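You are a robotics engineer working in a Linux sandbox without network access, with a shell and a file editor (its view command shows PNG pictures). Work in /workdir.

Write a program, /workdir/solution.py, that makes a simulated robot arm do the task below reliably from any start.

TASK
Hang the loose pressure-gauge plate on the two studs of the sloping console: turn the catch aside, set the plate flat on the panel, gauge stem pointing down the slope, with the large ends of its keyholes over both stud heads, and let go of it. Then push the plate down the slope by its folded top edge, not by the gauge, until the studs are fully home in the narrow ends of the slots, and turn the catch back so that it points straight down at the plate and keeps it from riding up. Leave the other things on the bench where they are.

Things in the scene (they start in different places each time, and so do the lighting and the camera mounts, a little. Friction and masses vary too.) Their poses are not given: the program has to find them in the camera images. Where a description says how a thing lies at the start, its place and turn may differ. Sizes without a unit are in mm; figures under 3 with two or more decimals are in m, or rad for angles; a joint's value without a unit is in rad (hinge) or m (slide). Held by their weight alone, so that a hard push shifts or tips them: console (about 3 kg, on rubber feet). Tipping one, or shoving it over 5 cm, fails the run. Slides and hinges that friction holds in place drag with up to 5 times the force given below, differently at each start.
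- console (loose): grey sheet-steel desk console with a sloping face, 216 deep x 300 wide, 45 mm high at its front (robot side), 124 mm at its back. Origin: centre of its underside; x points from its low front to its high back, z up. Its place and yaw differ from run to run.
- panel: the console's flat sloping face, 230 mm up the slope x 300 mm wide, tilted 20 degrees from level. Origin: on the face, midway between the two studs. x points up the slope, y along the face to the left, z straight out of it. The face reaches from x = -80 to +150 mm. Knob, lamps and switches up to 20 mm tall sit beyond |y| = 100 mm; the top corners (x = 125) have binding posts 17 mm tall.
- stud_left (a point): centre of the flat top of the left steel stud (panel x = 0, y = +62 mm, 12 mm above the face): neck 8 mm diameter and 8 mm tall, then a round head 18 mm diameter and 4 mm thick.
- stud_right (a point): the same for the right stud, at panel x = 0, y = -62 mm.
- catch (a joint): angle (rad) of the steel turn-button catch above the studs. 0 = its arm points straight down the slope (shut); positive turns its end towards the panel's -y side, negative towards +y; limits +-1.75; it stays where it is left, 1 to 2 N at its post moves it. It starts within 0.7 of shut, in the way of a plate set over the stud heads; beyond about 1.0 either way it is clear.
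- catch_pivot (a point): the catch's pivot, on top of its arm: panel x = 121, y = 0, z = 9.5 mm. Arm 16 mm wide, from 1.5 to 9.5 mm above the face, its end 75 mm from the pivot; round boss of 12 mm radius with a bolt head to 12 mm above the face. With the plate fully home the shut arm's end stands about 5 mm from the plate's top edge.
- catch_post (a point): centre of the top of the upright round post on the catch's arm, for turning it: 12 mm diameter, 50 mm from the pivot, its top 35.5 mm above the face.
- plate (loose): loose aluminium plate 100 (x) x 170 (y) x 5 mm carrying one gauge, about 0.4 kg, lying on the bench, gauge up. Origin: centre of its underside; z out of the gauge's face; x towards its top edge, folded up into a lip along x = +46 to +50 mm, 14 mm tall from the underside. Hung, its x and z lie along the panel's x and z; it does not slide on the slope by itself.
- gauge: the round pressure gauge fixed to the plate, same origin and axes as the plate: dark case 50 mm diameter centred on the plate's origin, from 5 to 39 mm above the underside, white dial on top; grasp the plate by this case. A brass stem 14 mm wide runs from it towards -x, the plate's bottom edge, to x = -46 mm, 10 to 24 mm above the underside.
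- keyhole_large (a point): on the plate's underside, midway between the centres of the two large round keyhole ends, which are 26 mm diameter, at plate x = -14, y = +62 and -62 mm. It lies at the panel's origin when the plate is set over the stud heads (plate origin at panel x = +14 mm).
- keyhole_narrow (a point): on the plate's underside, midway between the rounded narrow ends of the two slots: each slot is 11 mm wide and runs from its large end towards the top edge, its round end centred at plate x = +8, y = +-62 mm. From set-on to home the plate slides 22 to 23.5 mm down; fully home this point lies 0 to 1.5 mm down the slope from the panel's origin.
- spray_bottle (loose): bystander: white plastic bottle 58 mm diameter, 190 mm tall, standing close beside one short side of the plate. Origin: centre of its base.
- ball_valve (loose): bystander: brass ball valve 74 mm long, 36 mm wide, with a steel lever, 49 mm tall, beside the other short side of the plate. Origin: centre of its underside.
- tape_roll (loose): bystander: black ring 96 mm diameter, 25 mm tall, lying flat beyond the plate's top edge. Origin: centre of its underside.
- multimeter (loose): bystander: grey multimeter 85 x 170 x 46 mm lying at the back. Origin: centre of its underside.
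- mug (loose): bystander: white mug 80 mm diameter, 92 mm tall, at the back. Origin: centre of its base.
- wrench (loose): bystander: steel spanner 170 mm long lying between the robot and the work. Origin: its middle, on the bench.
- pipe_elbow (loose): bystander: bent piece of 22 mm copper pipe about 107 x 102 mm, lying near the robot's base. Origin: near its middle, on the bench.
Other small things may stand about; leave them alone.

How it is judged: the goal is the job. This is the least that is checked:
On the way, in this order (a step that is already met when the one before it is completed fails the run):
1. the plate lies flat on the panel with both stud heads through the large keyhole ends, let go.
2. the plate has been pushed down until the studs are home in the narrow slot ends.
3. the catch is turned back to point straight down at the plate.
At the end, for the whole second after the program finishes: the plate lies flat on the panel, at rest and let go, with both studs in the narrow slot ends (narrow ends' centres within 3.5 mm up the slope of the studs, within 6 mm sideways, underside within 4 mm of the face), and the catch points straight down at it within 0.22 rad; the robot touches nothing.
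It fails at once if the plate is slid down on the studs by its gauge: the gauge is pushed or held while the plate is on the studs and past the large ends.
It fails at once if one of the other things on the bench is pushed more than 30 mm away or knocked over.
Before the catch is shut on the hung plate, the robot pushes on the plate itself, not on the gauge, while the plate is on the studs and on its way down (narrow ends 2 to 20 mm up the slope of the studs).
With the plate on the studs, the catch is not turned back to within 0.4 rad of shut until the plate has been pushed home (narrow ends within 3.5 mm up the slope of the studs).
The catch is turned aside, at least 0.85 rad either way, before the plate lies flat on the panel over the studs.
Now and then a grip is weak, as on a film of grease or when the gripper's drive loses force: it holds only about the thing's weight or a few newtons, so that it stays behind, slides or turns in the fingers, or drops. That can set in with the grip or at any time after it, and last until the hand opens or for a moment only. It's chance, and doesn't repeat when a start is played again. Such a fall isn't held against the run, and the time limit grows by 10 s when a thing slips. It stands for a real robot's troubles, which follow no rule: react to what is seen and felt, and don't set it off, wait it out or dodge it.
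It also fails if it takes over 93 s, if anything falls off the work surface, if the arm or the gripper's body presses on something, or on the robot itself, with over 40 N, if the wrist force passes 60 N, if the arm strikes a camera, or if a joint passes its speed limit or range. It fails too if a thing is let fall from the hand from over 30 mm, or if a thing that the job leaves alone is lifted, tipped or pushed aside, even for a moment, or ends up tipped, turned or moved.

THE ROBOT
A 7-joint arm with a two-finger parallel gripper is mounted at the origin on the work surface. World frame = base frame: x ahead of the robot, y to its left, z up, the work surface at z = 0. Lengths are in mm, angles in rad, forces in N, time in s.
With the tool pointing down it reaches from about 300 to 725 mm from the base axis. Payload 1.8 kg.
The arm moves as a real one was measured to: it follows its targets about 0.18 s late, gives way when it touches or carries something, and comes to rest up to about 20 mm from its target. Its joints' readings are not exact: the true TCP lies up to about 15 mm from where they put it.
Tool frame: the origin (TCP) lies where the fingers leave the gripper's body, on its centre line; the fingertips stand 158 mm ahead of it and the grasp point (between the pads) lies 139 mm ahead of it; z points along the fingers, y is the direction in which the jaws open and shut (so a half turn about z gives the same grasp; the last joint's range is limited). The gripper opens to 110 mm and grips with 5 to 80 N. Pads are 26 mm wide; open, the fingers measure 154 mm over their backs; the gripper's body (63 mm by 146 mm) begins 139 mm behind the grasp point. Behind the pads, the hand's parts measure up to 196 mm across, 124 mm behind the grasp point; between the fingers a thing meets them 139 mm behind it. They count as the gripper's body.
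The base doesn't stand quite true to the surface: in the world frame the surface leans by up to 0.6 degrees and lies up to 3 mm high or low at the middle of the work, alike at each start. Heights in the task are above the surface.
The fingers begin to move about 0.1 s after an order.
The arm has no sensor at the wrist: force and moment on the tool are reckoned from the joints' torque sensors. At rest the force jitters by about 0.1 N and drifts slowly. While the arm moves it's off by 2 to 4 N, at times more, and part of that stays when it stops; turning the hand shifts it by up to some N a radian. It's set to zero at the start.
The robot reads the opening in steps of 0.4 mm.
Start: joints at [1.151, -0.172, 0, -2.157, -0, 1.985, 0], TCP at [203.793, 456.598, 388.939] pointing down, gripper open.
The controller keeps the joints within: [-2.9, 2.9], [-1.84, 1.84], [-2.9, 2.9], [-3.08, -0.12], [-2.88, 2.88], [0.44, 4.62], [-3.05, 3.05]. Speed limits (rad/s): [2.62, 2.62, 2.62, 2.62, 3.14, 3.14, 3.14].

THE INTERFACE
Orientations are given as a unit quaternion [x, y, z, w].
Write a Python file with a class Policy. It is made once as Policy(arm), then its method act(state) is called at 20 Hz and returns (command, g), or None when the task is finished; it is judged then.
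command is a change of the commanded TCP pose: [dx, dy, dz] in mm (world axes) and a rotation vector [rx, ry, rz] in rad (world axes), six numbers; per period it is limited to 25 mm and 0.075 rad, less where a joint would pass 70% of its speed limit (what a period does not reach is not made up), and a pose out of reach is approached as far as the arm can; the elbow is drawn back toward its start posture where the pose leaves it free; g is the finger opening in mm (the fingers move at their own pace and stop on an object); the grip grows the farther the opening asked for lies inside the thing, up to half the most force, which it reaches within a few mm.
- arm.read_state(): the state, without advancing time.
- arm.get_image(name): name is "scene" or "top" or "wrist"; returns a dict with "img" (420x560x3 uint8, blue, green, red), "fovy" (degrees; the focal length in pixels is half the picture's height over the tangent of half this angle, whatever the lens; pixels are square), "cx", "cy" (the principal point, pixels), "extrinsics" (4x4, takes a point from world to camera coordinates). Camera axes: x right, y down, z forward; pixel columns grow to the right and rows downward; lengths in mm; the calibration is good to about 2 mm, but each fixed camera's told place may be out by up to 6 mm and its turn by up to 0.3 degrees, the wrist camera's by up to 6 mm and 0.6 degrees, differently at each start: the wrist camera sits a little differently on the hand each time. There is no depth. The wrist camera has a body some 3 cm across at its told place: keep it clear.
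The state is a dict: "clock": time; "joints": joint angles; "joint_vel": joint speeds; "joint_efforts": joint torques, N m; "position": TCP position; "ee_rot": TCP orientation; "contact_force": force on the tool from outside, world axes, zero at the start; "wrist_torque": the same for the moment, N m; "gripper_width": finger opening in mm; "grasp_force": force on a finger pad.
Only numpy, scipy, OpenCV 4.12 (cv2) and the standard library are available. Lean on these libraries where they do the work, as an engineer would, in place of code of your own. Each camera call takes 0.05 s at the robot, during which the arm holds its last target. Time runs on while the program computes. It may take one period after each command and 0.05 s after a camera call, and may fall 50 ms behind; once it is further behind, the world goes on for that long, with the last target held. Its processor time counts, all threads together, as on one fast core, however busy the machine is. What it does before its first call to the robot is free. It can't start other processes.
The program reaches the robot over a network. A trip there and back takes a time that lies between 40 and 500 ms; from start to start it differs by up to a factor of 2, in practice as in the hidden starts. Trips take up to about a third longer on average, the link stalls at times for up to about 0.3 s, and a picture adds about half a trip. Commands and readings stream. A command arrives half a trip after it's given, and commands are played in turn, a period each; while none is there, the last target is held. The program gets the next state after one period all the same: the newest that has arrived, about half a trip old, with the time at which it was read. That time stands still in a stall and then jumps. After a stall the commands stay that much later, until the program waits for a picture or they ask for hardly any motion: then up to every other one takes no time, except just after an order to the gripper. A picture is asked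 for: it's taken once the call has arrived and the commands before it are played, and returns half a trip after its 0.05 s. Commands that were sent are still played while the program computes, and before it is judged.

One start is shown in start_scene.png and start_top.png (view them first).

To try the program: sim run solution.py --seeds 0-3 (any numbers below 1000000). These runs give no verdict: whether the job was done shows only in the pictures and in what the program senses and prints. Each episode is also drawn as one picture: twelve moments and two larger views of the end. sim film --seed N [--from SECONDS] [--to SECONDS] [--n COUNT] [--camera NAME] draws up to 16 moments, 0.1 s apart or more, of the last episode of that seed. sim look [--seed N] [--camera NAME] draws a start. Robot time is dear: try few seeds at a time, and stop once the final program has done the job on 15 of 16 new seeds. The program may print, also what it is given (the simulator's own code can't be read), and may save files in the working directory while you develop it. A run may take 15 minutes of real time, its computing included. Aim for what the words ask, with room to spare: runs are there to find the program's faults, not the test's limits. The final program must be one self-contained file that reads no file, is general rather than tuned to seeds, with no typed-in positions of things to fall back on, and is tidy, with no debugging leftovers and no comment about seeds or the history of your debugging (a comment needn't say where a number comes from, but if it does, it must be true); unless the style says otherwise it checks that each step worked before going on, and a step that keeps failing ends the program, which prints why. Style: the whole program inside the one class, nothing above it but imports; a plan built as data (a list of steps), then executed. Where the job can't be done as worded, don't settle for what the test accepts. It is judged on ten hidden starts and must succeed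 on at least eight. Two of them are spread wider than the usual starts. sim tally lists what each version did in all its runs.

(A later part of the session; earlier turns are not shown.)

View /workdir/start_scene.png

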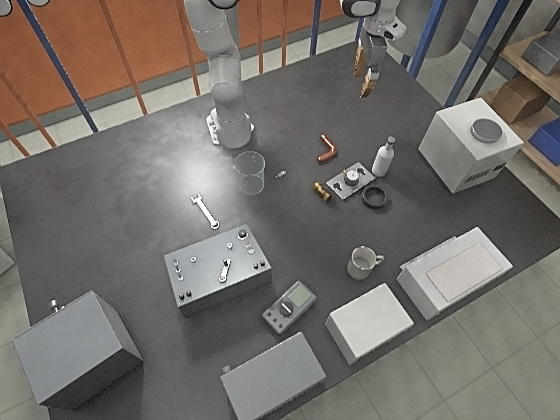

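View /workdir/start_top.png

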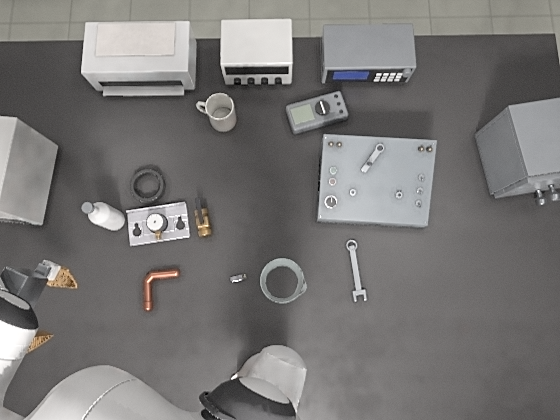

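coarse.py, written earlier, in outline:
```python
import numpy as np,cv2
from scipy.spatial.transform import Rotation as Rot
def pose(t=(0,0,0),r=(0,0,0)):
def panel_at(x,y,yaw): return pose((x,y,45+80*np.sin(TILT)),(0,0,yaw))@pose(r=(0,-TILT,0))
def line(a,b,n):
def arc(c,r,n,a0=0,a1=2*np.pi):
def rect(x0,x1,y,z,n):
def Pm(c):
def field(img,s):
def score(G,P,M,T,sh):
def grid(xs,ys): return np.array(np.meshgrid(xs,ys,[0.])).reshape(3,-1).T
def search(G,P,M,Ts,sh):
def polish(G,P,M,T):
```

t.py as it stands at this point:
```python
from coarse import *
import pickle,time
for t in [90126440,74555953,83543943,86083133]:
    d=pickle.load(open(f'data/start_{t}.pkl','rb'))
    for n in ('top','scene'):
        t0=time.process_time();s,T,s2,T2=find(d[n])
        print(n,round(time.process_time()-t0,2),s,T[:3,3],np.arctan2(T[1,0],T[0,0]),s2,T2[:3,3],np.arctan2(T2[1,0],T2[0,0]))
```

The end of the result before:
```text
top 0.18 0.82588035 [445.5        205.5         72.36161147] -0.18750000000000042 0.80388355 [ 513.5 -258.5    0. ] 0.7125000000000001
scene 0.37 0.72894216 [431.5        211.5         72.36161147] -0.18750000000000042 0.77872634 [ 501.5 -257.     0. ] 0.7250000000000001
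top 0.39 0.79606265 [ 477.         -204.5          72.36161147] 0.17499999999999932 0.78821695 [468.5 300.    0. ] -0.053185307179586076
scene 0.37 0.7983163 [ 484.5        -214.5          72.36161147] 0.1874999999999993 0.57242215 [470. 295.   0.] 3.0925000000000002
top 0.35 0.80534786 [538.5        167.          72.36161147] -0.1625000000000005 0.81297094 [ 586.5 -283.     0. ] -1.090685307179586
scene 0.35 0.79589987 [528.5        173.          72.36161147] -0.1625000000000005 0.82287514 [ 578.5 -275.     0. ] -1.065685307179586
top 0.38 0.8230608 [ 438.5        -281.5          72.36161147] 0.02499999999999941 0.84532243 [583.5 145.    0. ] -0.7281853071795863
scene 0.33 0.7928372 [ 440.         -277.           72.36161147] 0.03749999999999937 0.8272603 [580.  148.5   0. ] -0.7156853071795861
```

```bash
cd /workdir; (cat coarse.py; cat <<'E'
import pickle
class Policy:
    def __init__(s, arm): s.arm=arm; s.gen=None; s.log=[]; s.pics=[]; s.g=110
    def act(s, st):
        s.st=st
        if s.gen is None: s.cmd=s.tcp(); s.gen=s.run()
        try: T=next(s.gen)
        except StopIteration:
            pickle.dump((s.log,s.pics),open(f'data/p1_{s.tag}.pkl','wb')); return None
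        d=np.r_[T[:3,3]-s.cmd[:3,3],Rot.from_matrix(T[:3,:3]@s.cmd[:3,:3].T).as_rotvec()]
        s.cmd=T; s.log.append((st,T))
        return d,s.g
    def tcp(s): return pose(s.st['position'],Rot.from_quat(s.st['ee_rot']).as_rotvec())
    def move(s,T,t,w=0.8):
        A=s.cmd;n=int(t*20);r=Rot.from_matrix(T[:3,:3]@A[:3,:3].T).as_rotvec()
        for i in range(1,n+1):
            u=i/n;u=u*u*(3-2*u);B=pose(r=r*u)@A;B[:3,3]=A[:3,3]+u*(T[:3,3]-A[:3,3]);yield B
        for i in range(int(w*20)): yield T
    def pic(s,n,G): s.pics.append((n,s.arm.get_image('wrist'),s.arm.read_state(),G))
    def run(s):
        c=s.arm.get_image('top');s.tag=int(c['img'].sum())
        _,C,_,P=find(c);F=pose(r=(np.pi,0,0))
        s.pic('start',P)
        yield from s.move(P@pose((0,0,158+230))@F,3.5);s.pic('plate_hi',P)
        s.g=66
        yield from s.move(P@pose((0,0,158+90))@F,1.5);s.pic('plate_lo',P)
        yield from s.move(P@pose((0,0,158+230))@F,1,0)
        yield from s.move(C@pose((50,0,158+150))@F,3);s.pic('con_hi',C)
        s.g=50
        yield from s.move(C@pose((14,0,158+60))@F,1.5);s.pic('con_lo',C)
        s.g=30
        yield from s.move(C@pose((75,0,158+60))@F,1.);s.pic('con_catch',C)
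        for ax in range(3):
            for k in (2,2,2,-2,-2,-2):
                yield from s.move(pose(np.eye(3)[ax]*k)@s.cmd,.1,.5)
E
) > probe1.py; sim run probe1.py --seeds 0-1; cat > t.py <<'E'
from coarse import *
import pickle
import matplotlib; matplotlib.use('Agg'); import matplotlib.pyplot as plt
E
python3 t.py; python3 -c "
import pickle,cv2,numpy as np
R=[]
for t in [90126440,74555953]:
  l,p=pickle.load(open(f'data/p1_{t}.pkl','rb'));I=[x[1]['img'] for x in p];R+=[np.hstack(I[:3]),np.hstack(I[3:])]
cv2.imwrite('m.png',np.vstack(R))"
```

View /workdir/m.png

```text
seed 0: ran (28.61 s)
  peaks (forces smoothed over 0.04 s; joint_speed as a share of its limit): {'wrist_N': 1.25, 'joint_speed': 0.3}
seed 1: ran (28.67 s)
  peaks (forces smoothed over 0.04 s; joint_speed as a share of its limit): {'wrist_N': 1.28, 'joint_speed': 0.21}
seed 0 drawn, picture: /workdir/pics/film_6_0.png
seed 1 drawn, picture: /workdir/pics/film_6_1.png
2 run
Traceback (most recent call last):
  File "/workdir/t.py", line 3, in <module>
    import matplotlib; matplotlib.use('Agg'); import matplotlib.pyplot as plt
    ^^^^^^^^^^^^^^^^^
ModuleNotFoundError: No module named 'matplotlib'
```

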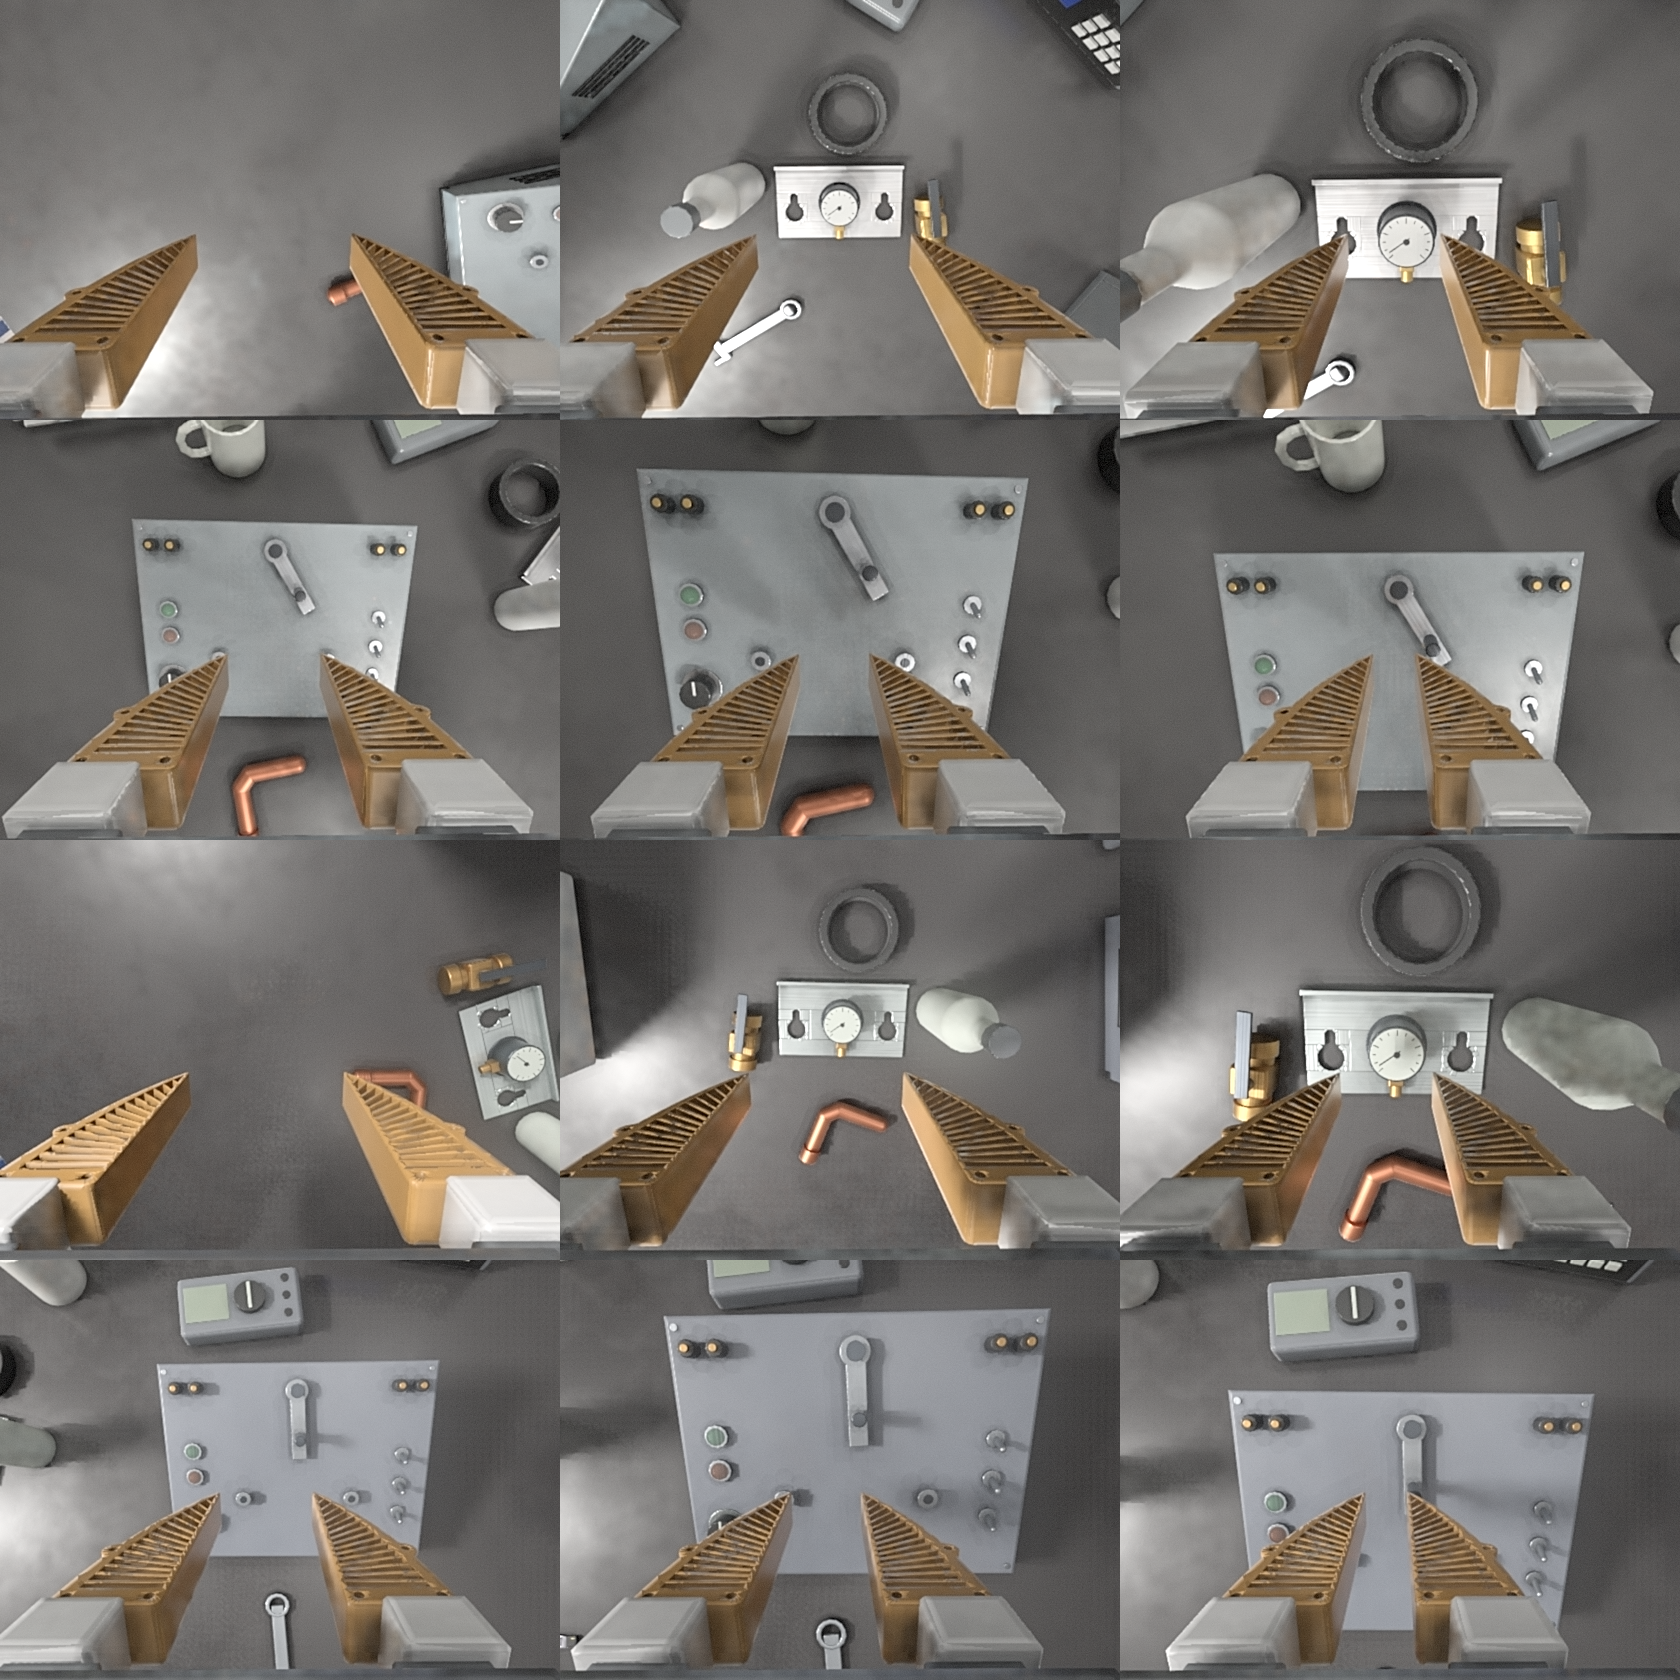

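```bash
cd /workdir; cat > t.py <<'E'
from coarse import *
import pickle
np.set_printoptions(precision=1,suppress=True,linewidth=200)
l,p=pickle.load(open('data/p1_90126440.pkl','rb'))
for i,(s,T) in enumerate(l):
    if i%6==0 : print(i,round(s['clock'],2),T[:3,3],s['position'],s['position']-T[:3,3],np.degrees((Rot.from_quat(s['ee_rot'])*Rot.from_matrix(T[:3,:3]).inv()).as_rotvec()),s['contact_force'],s['gripper_width'])
l2,p2=pickle.load(open('data/p1_74555953.pkl','rb'))
cv2.imwrite('m.png',cv2.resize(np.vstack([p[4][1]['img'][35:330,60:500],p2[4][1]['img'][35:330,60:500]]),None,fx=3,fy=3,interpolation=cv2.INTER_CUBIC))
cv2.imwrite('m2.png',cv2.resize(np.vstack([p[2][1]['img'][160:300,170:400],p2[2][1]['img'][135:275,170:400]]),None,fx=5,fy=5,interpolation=cv2.INTER_CUBIC))
E
python3 t.py
```

View /workdir/m.png

View /workdir/m2.png

```text
0 0.0 [204.3 456.8 384.3] [204.1 457.2 384.3] [-0.2  0.4 -0. ] [-0.  0.  0.] [0. 0. 0.] 110.376
6 0.51 [212.7 437.2 384.4] [204.1 457.2 384.3] [-8.6 20.  -0.1] [-0.   0.   0.7] [-0.2 -0.3 -0. ] 109.99800000000002
12 0.81 [232.1 392.3 384.7] [211.9 449.4 381.7] [-20.2  57.   -3. ] [-0.3  0.3  1.2] [-0.8  1.7 -0.4] 109.99800000000002
18 1.11 [260.1 327.7 385. ] [235.1 410.2 381. ] [-25.   82.5  -4. ] [-0.4  0.6  1.7] [-0.4  1.4 -2.3] 109.99800000000002
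24 1.41 [294.3 248.6 385.4] [266.3 346.3 383.1] [-28.   97.8  -2.3] [-0.1  0.3  2.2] [-0.   2.7 -1.2] 109.99800000000002
30 1.71 [332.4 160.4 385.8] [302.1 264.9 384.1] [-30.3 104.4  -1.7] [-0.1  0.2  2.5] [-0.3  0.2 -0.9] 109.99800000000002
36 2.01 [372.   68.7 386.3] [339.5 172.9 385.4] [-32.5 104.2  -0.9] [0.1 0.1 2.7] [-0.8  0.8 -1.2] 109.99800000000002
42 2.31 [410.9 -21.2 386.8] [372.7  77.8 383.3] [-38.2  99.   -3.5] [0.5 0.1 2.8] [ 2.6  0.4 -0.4] 109.99800000000002
48 2.61 [ 446.7 -103.9  387.2] [398.9 -12.6 385.7] [-47.7  91.3  -1.5] [1.4 0.  2.7] [ 1.9 -0.5 -0.5] 109.99800000000002
54 2.9 [ 477.  -174.   387.6] [430.6 -93.8 387.8] [-46.3  80.2   0.2] [ 0.8 -0.3  2.6] [ 2.6 -0.3 -0.4] 109.99800000000002
60 3.21 [ 499.5 -226.   387.8] [ 462.  -164.9  387.7] [-37.5  61.1  -0.1] [ 0.9 -0.1  1.8] [ 2.  -1.1 -0.6] 109.99800000000002
66 3.51 [ 511.8 -254.7  388. ] [ 487.9 -218.4  387.3] [-23.9  36.3  -0.7] [ 0.6 -0.2  0.8] [ 1.9  0.7 -0.4] 109.99800000000002
72 3.81 [ 513.5 -258.5  388. ] [ 505.6 -252.6  384.9] [-7.9  5.9 -3.1] [-0.2 -0.4 -0.4] [ 2.5 -2.2 -0.7] 109.99800000000002
78 4.11 [ 513.5 -258.5  388. ] [ 512.4 -258.8  383.2] [-1.1 -0.3 -4.8] [-0.6 -0.3 -0.5] [ 1.6  0.3 -0.2] 109.99800000000002
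84 4.4 [ 513.5 -258.5  388. ] [ 513.4 -258.4  383.4] [-0.1  0.1 -4.6] [-0.5 -0.5 -0.5] [ 1.9 -0.1 -1.2] 109.99800000000002
90 4.88 [ 513.5 -258.5  377.6] [ 513.8 -258.6  383. ] [ 0.3 -0.1  5.4] [-0.3 -0.5 -0.4] [ 1.7 -0.4 -0.8] 98.28
96 5.17 [ 513.5 -258.5  345.3] [ 513.8 -258.5  377.9] [ 0.3 -0.  32.5] [-0.1 -0.  -0.4] [ 1.  -1.8  1.5] 66.15
102 5.47 [ 513.5 -258.5  304.1] [ 513.7 -258.9  346. ] [ 0.2 -0.4 41.9] [-0.1  0.8 -0.5] [ 2.4 -0.8  0.1] 66.15
108 5.78 [ 513.5 -258.5  267.3] [ 513.8 -258.8  301.2] [ 0.3 -0.3 33.8] [-0.1  1.  -0.6] [ 2.4 -0.3 -0.5] 66.15
114 6.08 [ 513.5 -258.5  248.5] [ 513.3 -258.6  265.8] [-0.2 -0.1 17.4] [-0.1  1.1 -0.5] [ 2.5  0.6 -1.7] 66.15
120 6.38 [ 513.5 -258.5  248. ] [ 513.3 -258.6  247.6] [-0.2 -0.1 -0.4] [-0.   1.3 -0.5] [ 3.5 -0.5 -0.6] 66.15
126 6.68 [ 513.5 -258.5  248. ] [ 513.7 -258.6  246.7] [ 0.2 -0.1 -1.3] [ 0.2  1.1 -0.5] [ 2.6 -0.1  0. ] 66.15
132 6.97 [ 513.5 -258.5  249. ] [ 513.9 -258.3  246.3] [ 0.4  0.2 -2.8] [ 0.4  1.  -0.5] [ 1.8  0.2 -0. ] 66.15
138 7.4 [ 513.5 -258.5  287.4] [ 514.2 -258.1  246.4] [  0.7   0.4 -41. ] [ 0.6  0.8 -0.5] [ 2.  -0.4 -1.1] 66.15
144 7.7 [ 513.5 -258.5  348.6] [ 518.5 -259.   277.3] [  5.   -0.5 -71.3] [ 0.6 -0.2 -0.3] [ 3.2 -0.2 -2.6] 66.15
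150 8.0 [ 513.5 -258.5  387. ] [ 518.1 -259.   345.3] [  4.6  -0.5 -41.7] [ 0.8 -0.7  0.2] [ 1.9 -0.6  0.8] 66.15
156 8.29 [ 511.  -249.2  387.8] [ 516.6 -258.6  384.1] [ 5.6 -9.4 -3.7] [ 0.6 -0.9  1.4] [ 1.2 -1.6  1.9] 66.15
162 8.59 [ 502.4 -216.5  387.2] [ 518.8 -252.   384.3] [ 16.4 -35.5  -2.9] [0.4 0.6 4.1] [ 2.4 -1.9 -0.7] 66.15
168 8.9 [ 489.  -165.7  386.2] [ 513.  -219.9  382.4] [ 24.  -54.2  -3.8] [0.5 3.  6. ] [ 2.8 -2.5 -1. ] 66.15
174 9.19 [ 472.4 -102.7  385. ] [ 500.9 -169.9  383.9] [ 28.6 -67.3  -1.1] [-0.3  3.9  7.5] [ 3.8 -4.5  1.1] 66.15
180 9.45 [454.  -32.9 383.7] [ 487.4 -112.9  383.5] [ 33.4 -79.9  -0.2] [-0.5  4.6  9.4] [ 3.8 -3.   0.3] 66.15
186 9.8 [435.3  37.7 382.3] [465.9 -39.2 382.8] [ 30.6 -76.9   0.5] [-0.7  4.6  9.4] [ 5.5 -4.4  1.4] 66.15
192 10.09 [417.9 103.7 381.1] [448.3  29.8 381.2] [ 30.4 -73.9   0.2] [-0.9  4.6  9.2] [ 5.6 -2.8  2. ] 66.15
198 10.4 [403.3 159.2 380. ] [426.6 100.7 380.4] [ 23.4 -58.5   0.4] [-1.1  4.   7.8] [ 5.9 -3.9  1.1] 66.15
204 10.7 [392.9 198.5 379.2] [408.8 157.1 379.4] [ 15.9 -41.4   0.1] [-0.7  3.2  5.8] [ 5.7 -5.2  2.6] 66.15
210 10.99 [388.3 216.  378.9] [395.1 195.8 376.5] [  6.9 -20.2  -2.4] [-0.1  2.3  3.2] [ 6.6 -6.1  0.2] 66.15
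216 11.3 [388.2 216.4 378.9] [386.9 213.  375.8] [-1.2 -3.3 -3. ] [-0.3  1.2  0.9] [ 3.5 -7.3  0.8] 66.15
222 11.6 [388.2 216.4 378.9] [386.  214.2 377.9] [-2.2 -2.2 -1. ] [-0.6  0.6  0.6] [ 4.5 -6.4  1.1] 66.15
228 11.9 [388.2 216.4 378.6] [386.3 213.4 378.2] [-1.8 -3.  -0.4] [-0.6  0.6  0.5] [ 5.8 -6.6  0.8] 66.15
234 12.38 [387.8 216.5 365.5] [386.4 213.7 377.2] [-1.4 -2.8 11.7] [-0.6  0.7  0.5] [ 5.1 -6.2  1.8] 50.652
240 12.68 [387.  216.6 340.1] [387.9 215.3 366.9] [ 0.9 -1.3 26.9] [-0.5  0.6  0.5] [ 5.6 -6.5  2.1] 49.896
246 12.97 [386.1 216.8 311.5] [387.4 215.3 339.6] [ 1.3 -1.5 28.1] [-0.6  0.6  0.5] [ 6.8 -8.2  2.6] 49.896
252 13.28 [385.4 216.9 289.2] [386.3 215.1 310.9] [ 0.9 -1.8 21.7] [-0.7  0.6  0.4] [ 4.8 -8.9  1.3] 49.896
258 13.57 [385.2 216.9 282. ] [385.6 215.  289.1] [ 0.5 -1.9  7.1] [-0.7  0.7  0.4] [ 5.1 -7.1  2. ] 49.896
264 13.88 [385.2 216.9 282. ] [385.8 215.2 282.1] [ 0.6 -1.7  0.1] [-0.7  0.9  0.4] [ 6.2 -6.9  1.9] 49.896
270 14.18 [385.2 216.9 282. ] [385.9 215.4 283.1] [ 0.7 -1.5  1.1] [-0.7  0.7  0.5] [ 5.3 -6.6  2.1] 49.896
276 14.6 [388.6 216.3 283.3] [385.9 215.5 283.5] [-2.7 -0.8  0.2] [-0.6  0.6  0.5] [ 5.  -7.1  1.9] 49.896
282 14.9 [409.1 212.4 290.9] [387.5 212.9 283.6] [-21.6   0.5  -7.3] [-0.7  0.6  0.4] [ 5.3 -7.1  1.6] 30.240000000000002
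288 15.2 [432.7 207.9 299.6] [404.1 207.4 291. ] [-28.6  -0.5  -8.6] [-0.2 -0.  -0.4] [ 4.9 -7.8  3.4] 29.862000000000002
294 15.49 [441.5 206.3 302.9] [427.6 205.  298.8] [-13.9  -1.2  -4. ] [ 0.5 -0.5 -0.8] [ 3.9 -7.4  2.4] 29.862000000000002
300 15.8 [441.5 206.3 302.9] [439.  204.2 300.1] [-2.5 -2.1 -2.8] [ 0.7 -0.5 -0.8] [ 6.9 -6.1  1.2] 29.862000000000002
306 16.09 [441.5 206.3 302.9] [438.6 205.4 299.9] [-2.9 -0.8 -3. ] [ 0.7 -0.4 -0.5] [ 5.8 -5.3  1.5] 29.862000000000002
312 16.52 [443.5 206.3 302.9] [438.8 205.2 300.3] [-4.7 -1.1 -2.6] [ 0.7 -0.5 -0.3] [ 5.5 -5.7  1.7] 29.862000000000002
318 16.82 [443.5 206.3 302.9] [439.7 204.8 300.4] [-3.8 -1.4 -2.5] [ 0.7 -0.5 -0.3] [ 5.6 -5.7  1. ] 29.862000000000002
324 17.12 [445.5 206.3 302.9] [440.3 204.8 300.2] [-5.1 -1.5 -2.7] [ 0.7 -0.5 -0.2] [ 5.7 -6.3  1.8] 29.862000000000002
330 17.43 [445.5 206.3 302.9] [441.7 204.7 300.5] [-3.8 -1.6 -2.4] [ 0.7 -0.5 -0.1] [ 5.6 -7.7  1.5] 29.862000000000002
336 17.73 [447.5 206.3 302.9] [442.4 204.8 300.2] [-5.  -1.5 -2.7] [ 0.7 -0.5 -0.1] [ 4.4 -8.2  0.2] 29.862000000000002
342 18.02 [447.5 206.3 302.9] [443.7 204.7 300.5] [-3.8 -1.6 -2.4] [ 0.7 -0.5 -0. ] [ 5.4 -7.9  1.3] 29.862000000000002
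348 18.32 [445.5 206.3 302.9] [444.5 204.7 300.2] [-1.  -1.5 -2.7] [ 0.7 -0.5  0.1] [ 5.5 -8.1  1.2] 29.862000000000002
354 18.62 [445.5 206.3 302.9] [444.2 205.5 300.2] [-1.3 -0.8 -2.7] [ 0.7 -0.5  0.2] [ 5.5 -8.   1.7] 29.862000000000002
360 18.92 [443.5 206.3 302.9] [444.1 205.6 300.3] [ 0.6 -0.7 -2.6] [ 0.7 -0.5  0.3] [ 5.6 -8.1  1.4] 29.862000000000002
366 19.23 [443.5 206.3 302.9] [443.8 206.2 300.3] [ 0.3 -0.1 -2.6] [ 0.7 -0.4  0.4] [ 6.  -7.2  1.5] 29.862000000000002
372 19.52 [441.5 206.3 302.9] [443.7 206.3 300.3] [ 2.2  0.  -2.6] [ 0.7 -0.4  0.4] [ 5.7 -7.3  1.2] 29.862000000000002
378 19.82 [441.5 206.3 302.9] [443.2 206.7 300.1] [ 1.7  0.5 -2.7] [ 0.7 -0.4  0.5] [ 5.8 -7.3  1.7] 29.862000000000002
384 20.12 [441.5 208.3 302.9] [443.1 206.9 300.1] [ 1.6 -1.4 -2.7] [ 0.6 -0.3  0.6] [ 5.8 -6.7  2. ] 29.862000000000002
390 20.43 [441.5 208.3 302.9] [442.5 208.  300.1] [ 1.  -0.3 -2.8] [ 0.6 -0.3  0.7] [ 6.5 -7.7  1.7] 29.862000000000002
396 20.72 [441.5 210.3 302.9] [442.3 208.3 300.1] [ 0.8 -1.9 -2.8] [ 0.6 -0.3  0.8] [ 7.3 -7.4  1.6] 29.862000000000002
402 21.02 [441.5 210.3 302.9] [441.8 209.4 300.1] [ 0.3 -0.9 -2.8] [ 0.6 -0.3  1. ] [ 6.4 -6.8  1.8] 29.862000000000002
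408 21.32 [441.5 212.3 302.9] [441.6 209.7 300.1] [ 0.1 -2.5 -2.8] [ 0.6 -0.3  1. ] [ 5.9 -6.8  2.1] 29.862000000000002
414 21.62 [441.5 212.3 302.9] [441.  210.9 300. ] [-0.5 -1.4 -2.8] [ 0.6 -0.3  1. ] [ 6.3 -7.   1.2] 29.862000000000002
420 21.93 [441.5 210.3 302.9] [440.7 211.3 300. ] [-0.8  1.1 -2.9] [ 0.6 -0.3  1. ] [ 6.4 -6.4  1.5] 29.862000000000002
426 22.15 [441.5 210.3 302.9] [441.1 210.4 300. ] [-0.4  0.2 -2.8] [ 0.6 -0.3  0.9] [ 6.1 -6.2  1.3] 29.862000000000002
432 22.52 [441.5 208.3 302.9] [441.5 209.6 300.1] [ 0.   1.3 -2.8] [ 0.6 -0.3  0.9] [ 6.  -5.7  1.2] 29.862000000000002
438 22.82 [441.5 208.3 302.9] [442.2 208.3 300.1] [ 0.7 -0.  -2.7] [ 0.6 -0.3  0.7] [ 6.4 -5.2  1.2] 29.862000000000002
444 23.12 [441.5 206.3 302.9] [442.2 208.1 300.1] [ 0.8  1.9 -2.7] [ 0.6 -0.3  0.7] [ 6.1 -5.9  1.6] 29.862000000000002
450 23.43 [441.5 206.3 302.9] [442.9 206.8 300.2] [ 1.4  0.5 -2.7] [ 0.6 -0.3  0.6] [ 5.9 -5.8  1.4] 29.862000000000002
456 23.73 [441.5 206.3 304.9] [442.9 206.6 300.2] [ 1.5  0.4 -4.7] [ 0.6 -0.3  0.6] [ 5.6 -6.1  1.8] 29.862000000000002
462 24.02 [441.5 206.3 304.9] [442.8 206.7 300.1] [ 1.3  0.4 -4.8] [ 0.6 -0.3  0.6] [ 5.6 -6.   1.2] 29.862000000000002
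468 24.32 [441.5 206.3 306.9] [442.8 206.7 300.1] [ 1.3  0.4 -6.8] [ 0.6 -0.3  0.6] [ 5.9 -6.1  1.2] 29.862000000000002
474 24.62 [441.5 206.3 306.9] [442.7 206.6 300. ] [ 1.2  0.4 -6.8] [ 0.6 -0.3  0.6] [ 5.9 -5.6  1.4] 29.862000000000002
480 24.92 [441.5 206.3 308.9] [442.6 206.7 300. ] [ 1.1  0.4 -8.9] [ 0.6 -0.3  0.6] [ 5.3 -5.4  1.6] 29.862000000000002
486 25.23 [441.5 206.3 308.9] [443.2 206.9 301.2] [ 1.7  0.6 -7.7] [ 0.5 -0.2  0.5] [ 5.  -5.7  0.7] 29.862000000000002
492 25.52 [441.5 206.3 306.9] [443.4 207.  301.4] [ 1.9  0.7 -5.4] [ 0.5 -0.3  0.5] [ 5.  -5.7  1. ] 29.862000000000002
498 25.82 [441.5 206.3 306.9] [443.4 207.  301.4] [ 1.9  0.7 -5.4] [ 0.5 -0.3  0.5] [ 5.  -5.8  1.1] 29.862000000000002
504 26.12 [441.5 206.3 304.9] [443.4 207.  301.4] [ 1.9  0.7 -3.4] [ 0.5 -0.3  0.5] [ 5.1 -5.8  1.2] 29.862000000000002
510 26.43 [441.5 206.3 304.9] [443.4 207.  301.4] [ 1.9  0.7 -3.4] [ 0.5 -0.3  0.5] [ 5.  -5.9  1.1] 29.862000000000002
516 26.73 [441.5 206.3 302.9] [443.4 207.  301.4] [ 1.9  0.7 -1.4] [ 0.5 -0.3  0.5] [ 5.  -5.9  1.1] 29.862000000000002
522 26.92 [441.5 206.3 302.9] [443.4 207.  301.5] [ 1.9  0.7 -1.4] [ 0.5 -0.3  0.5] [ 4.8 -6.1  1. ] 29.862000000000002
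```

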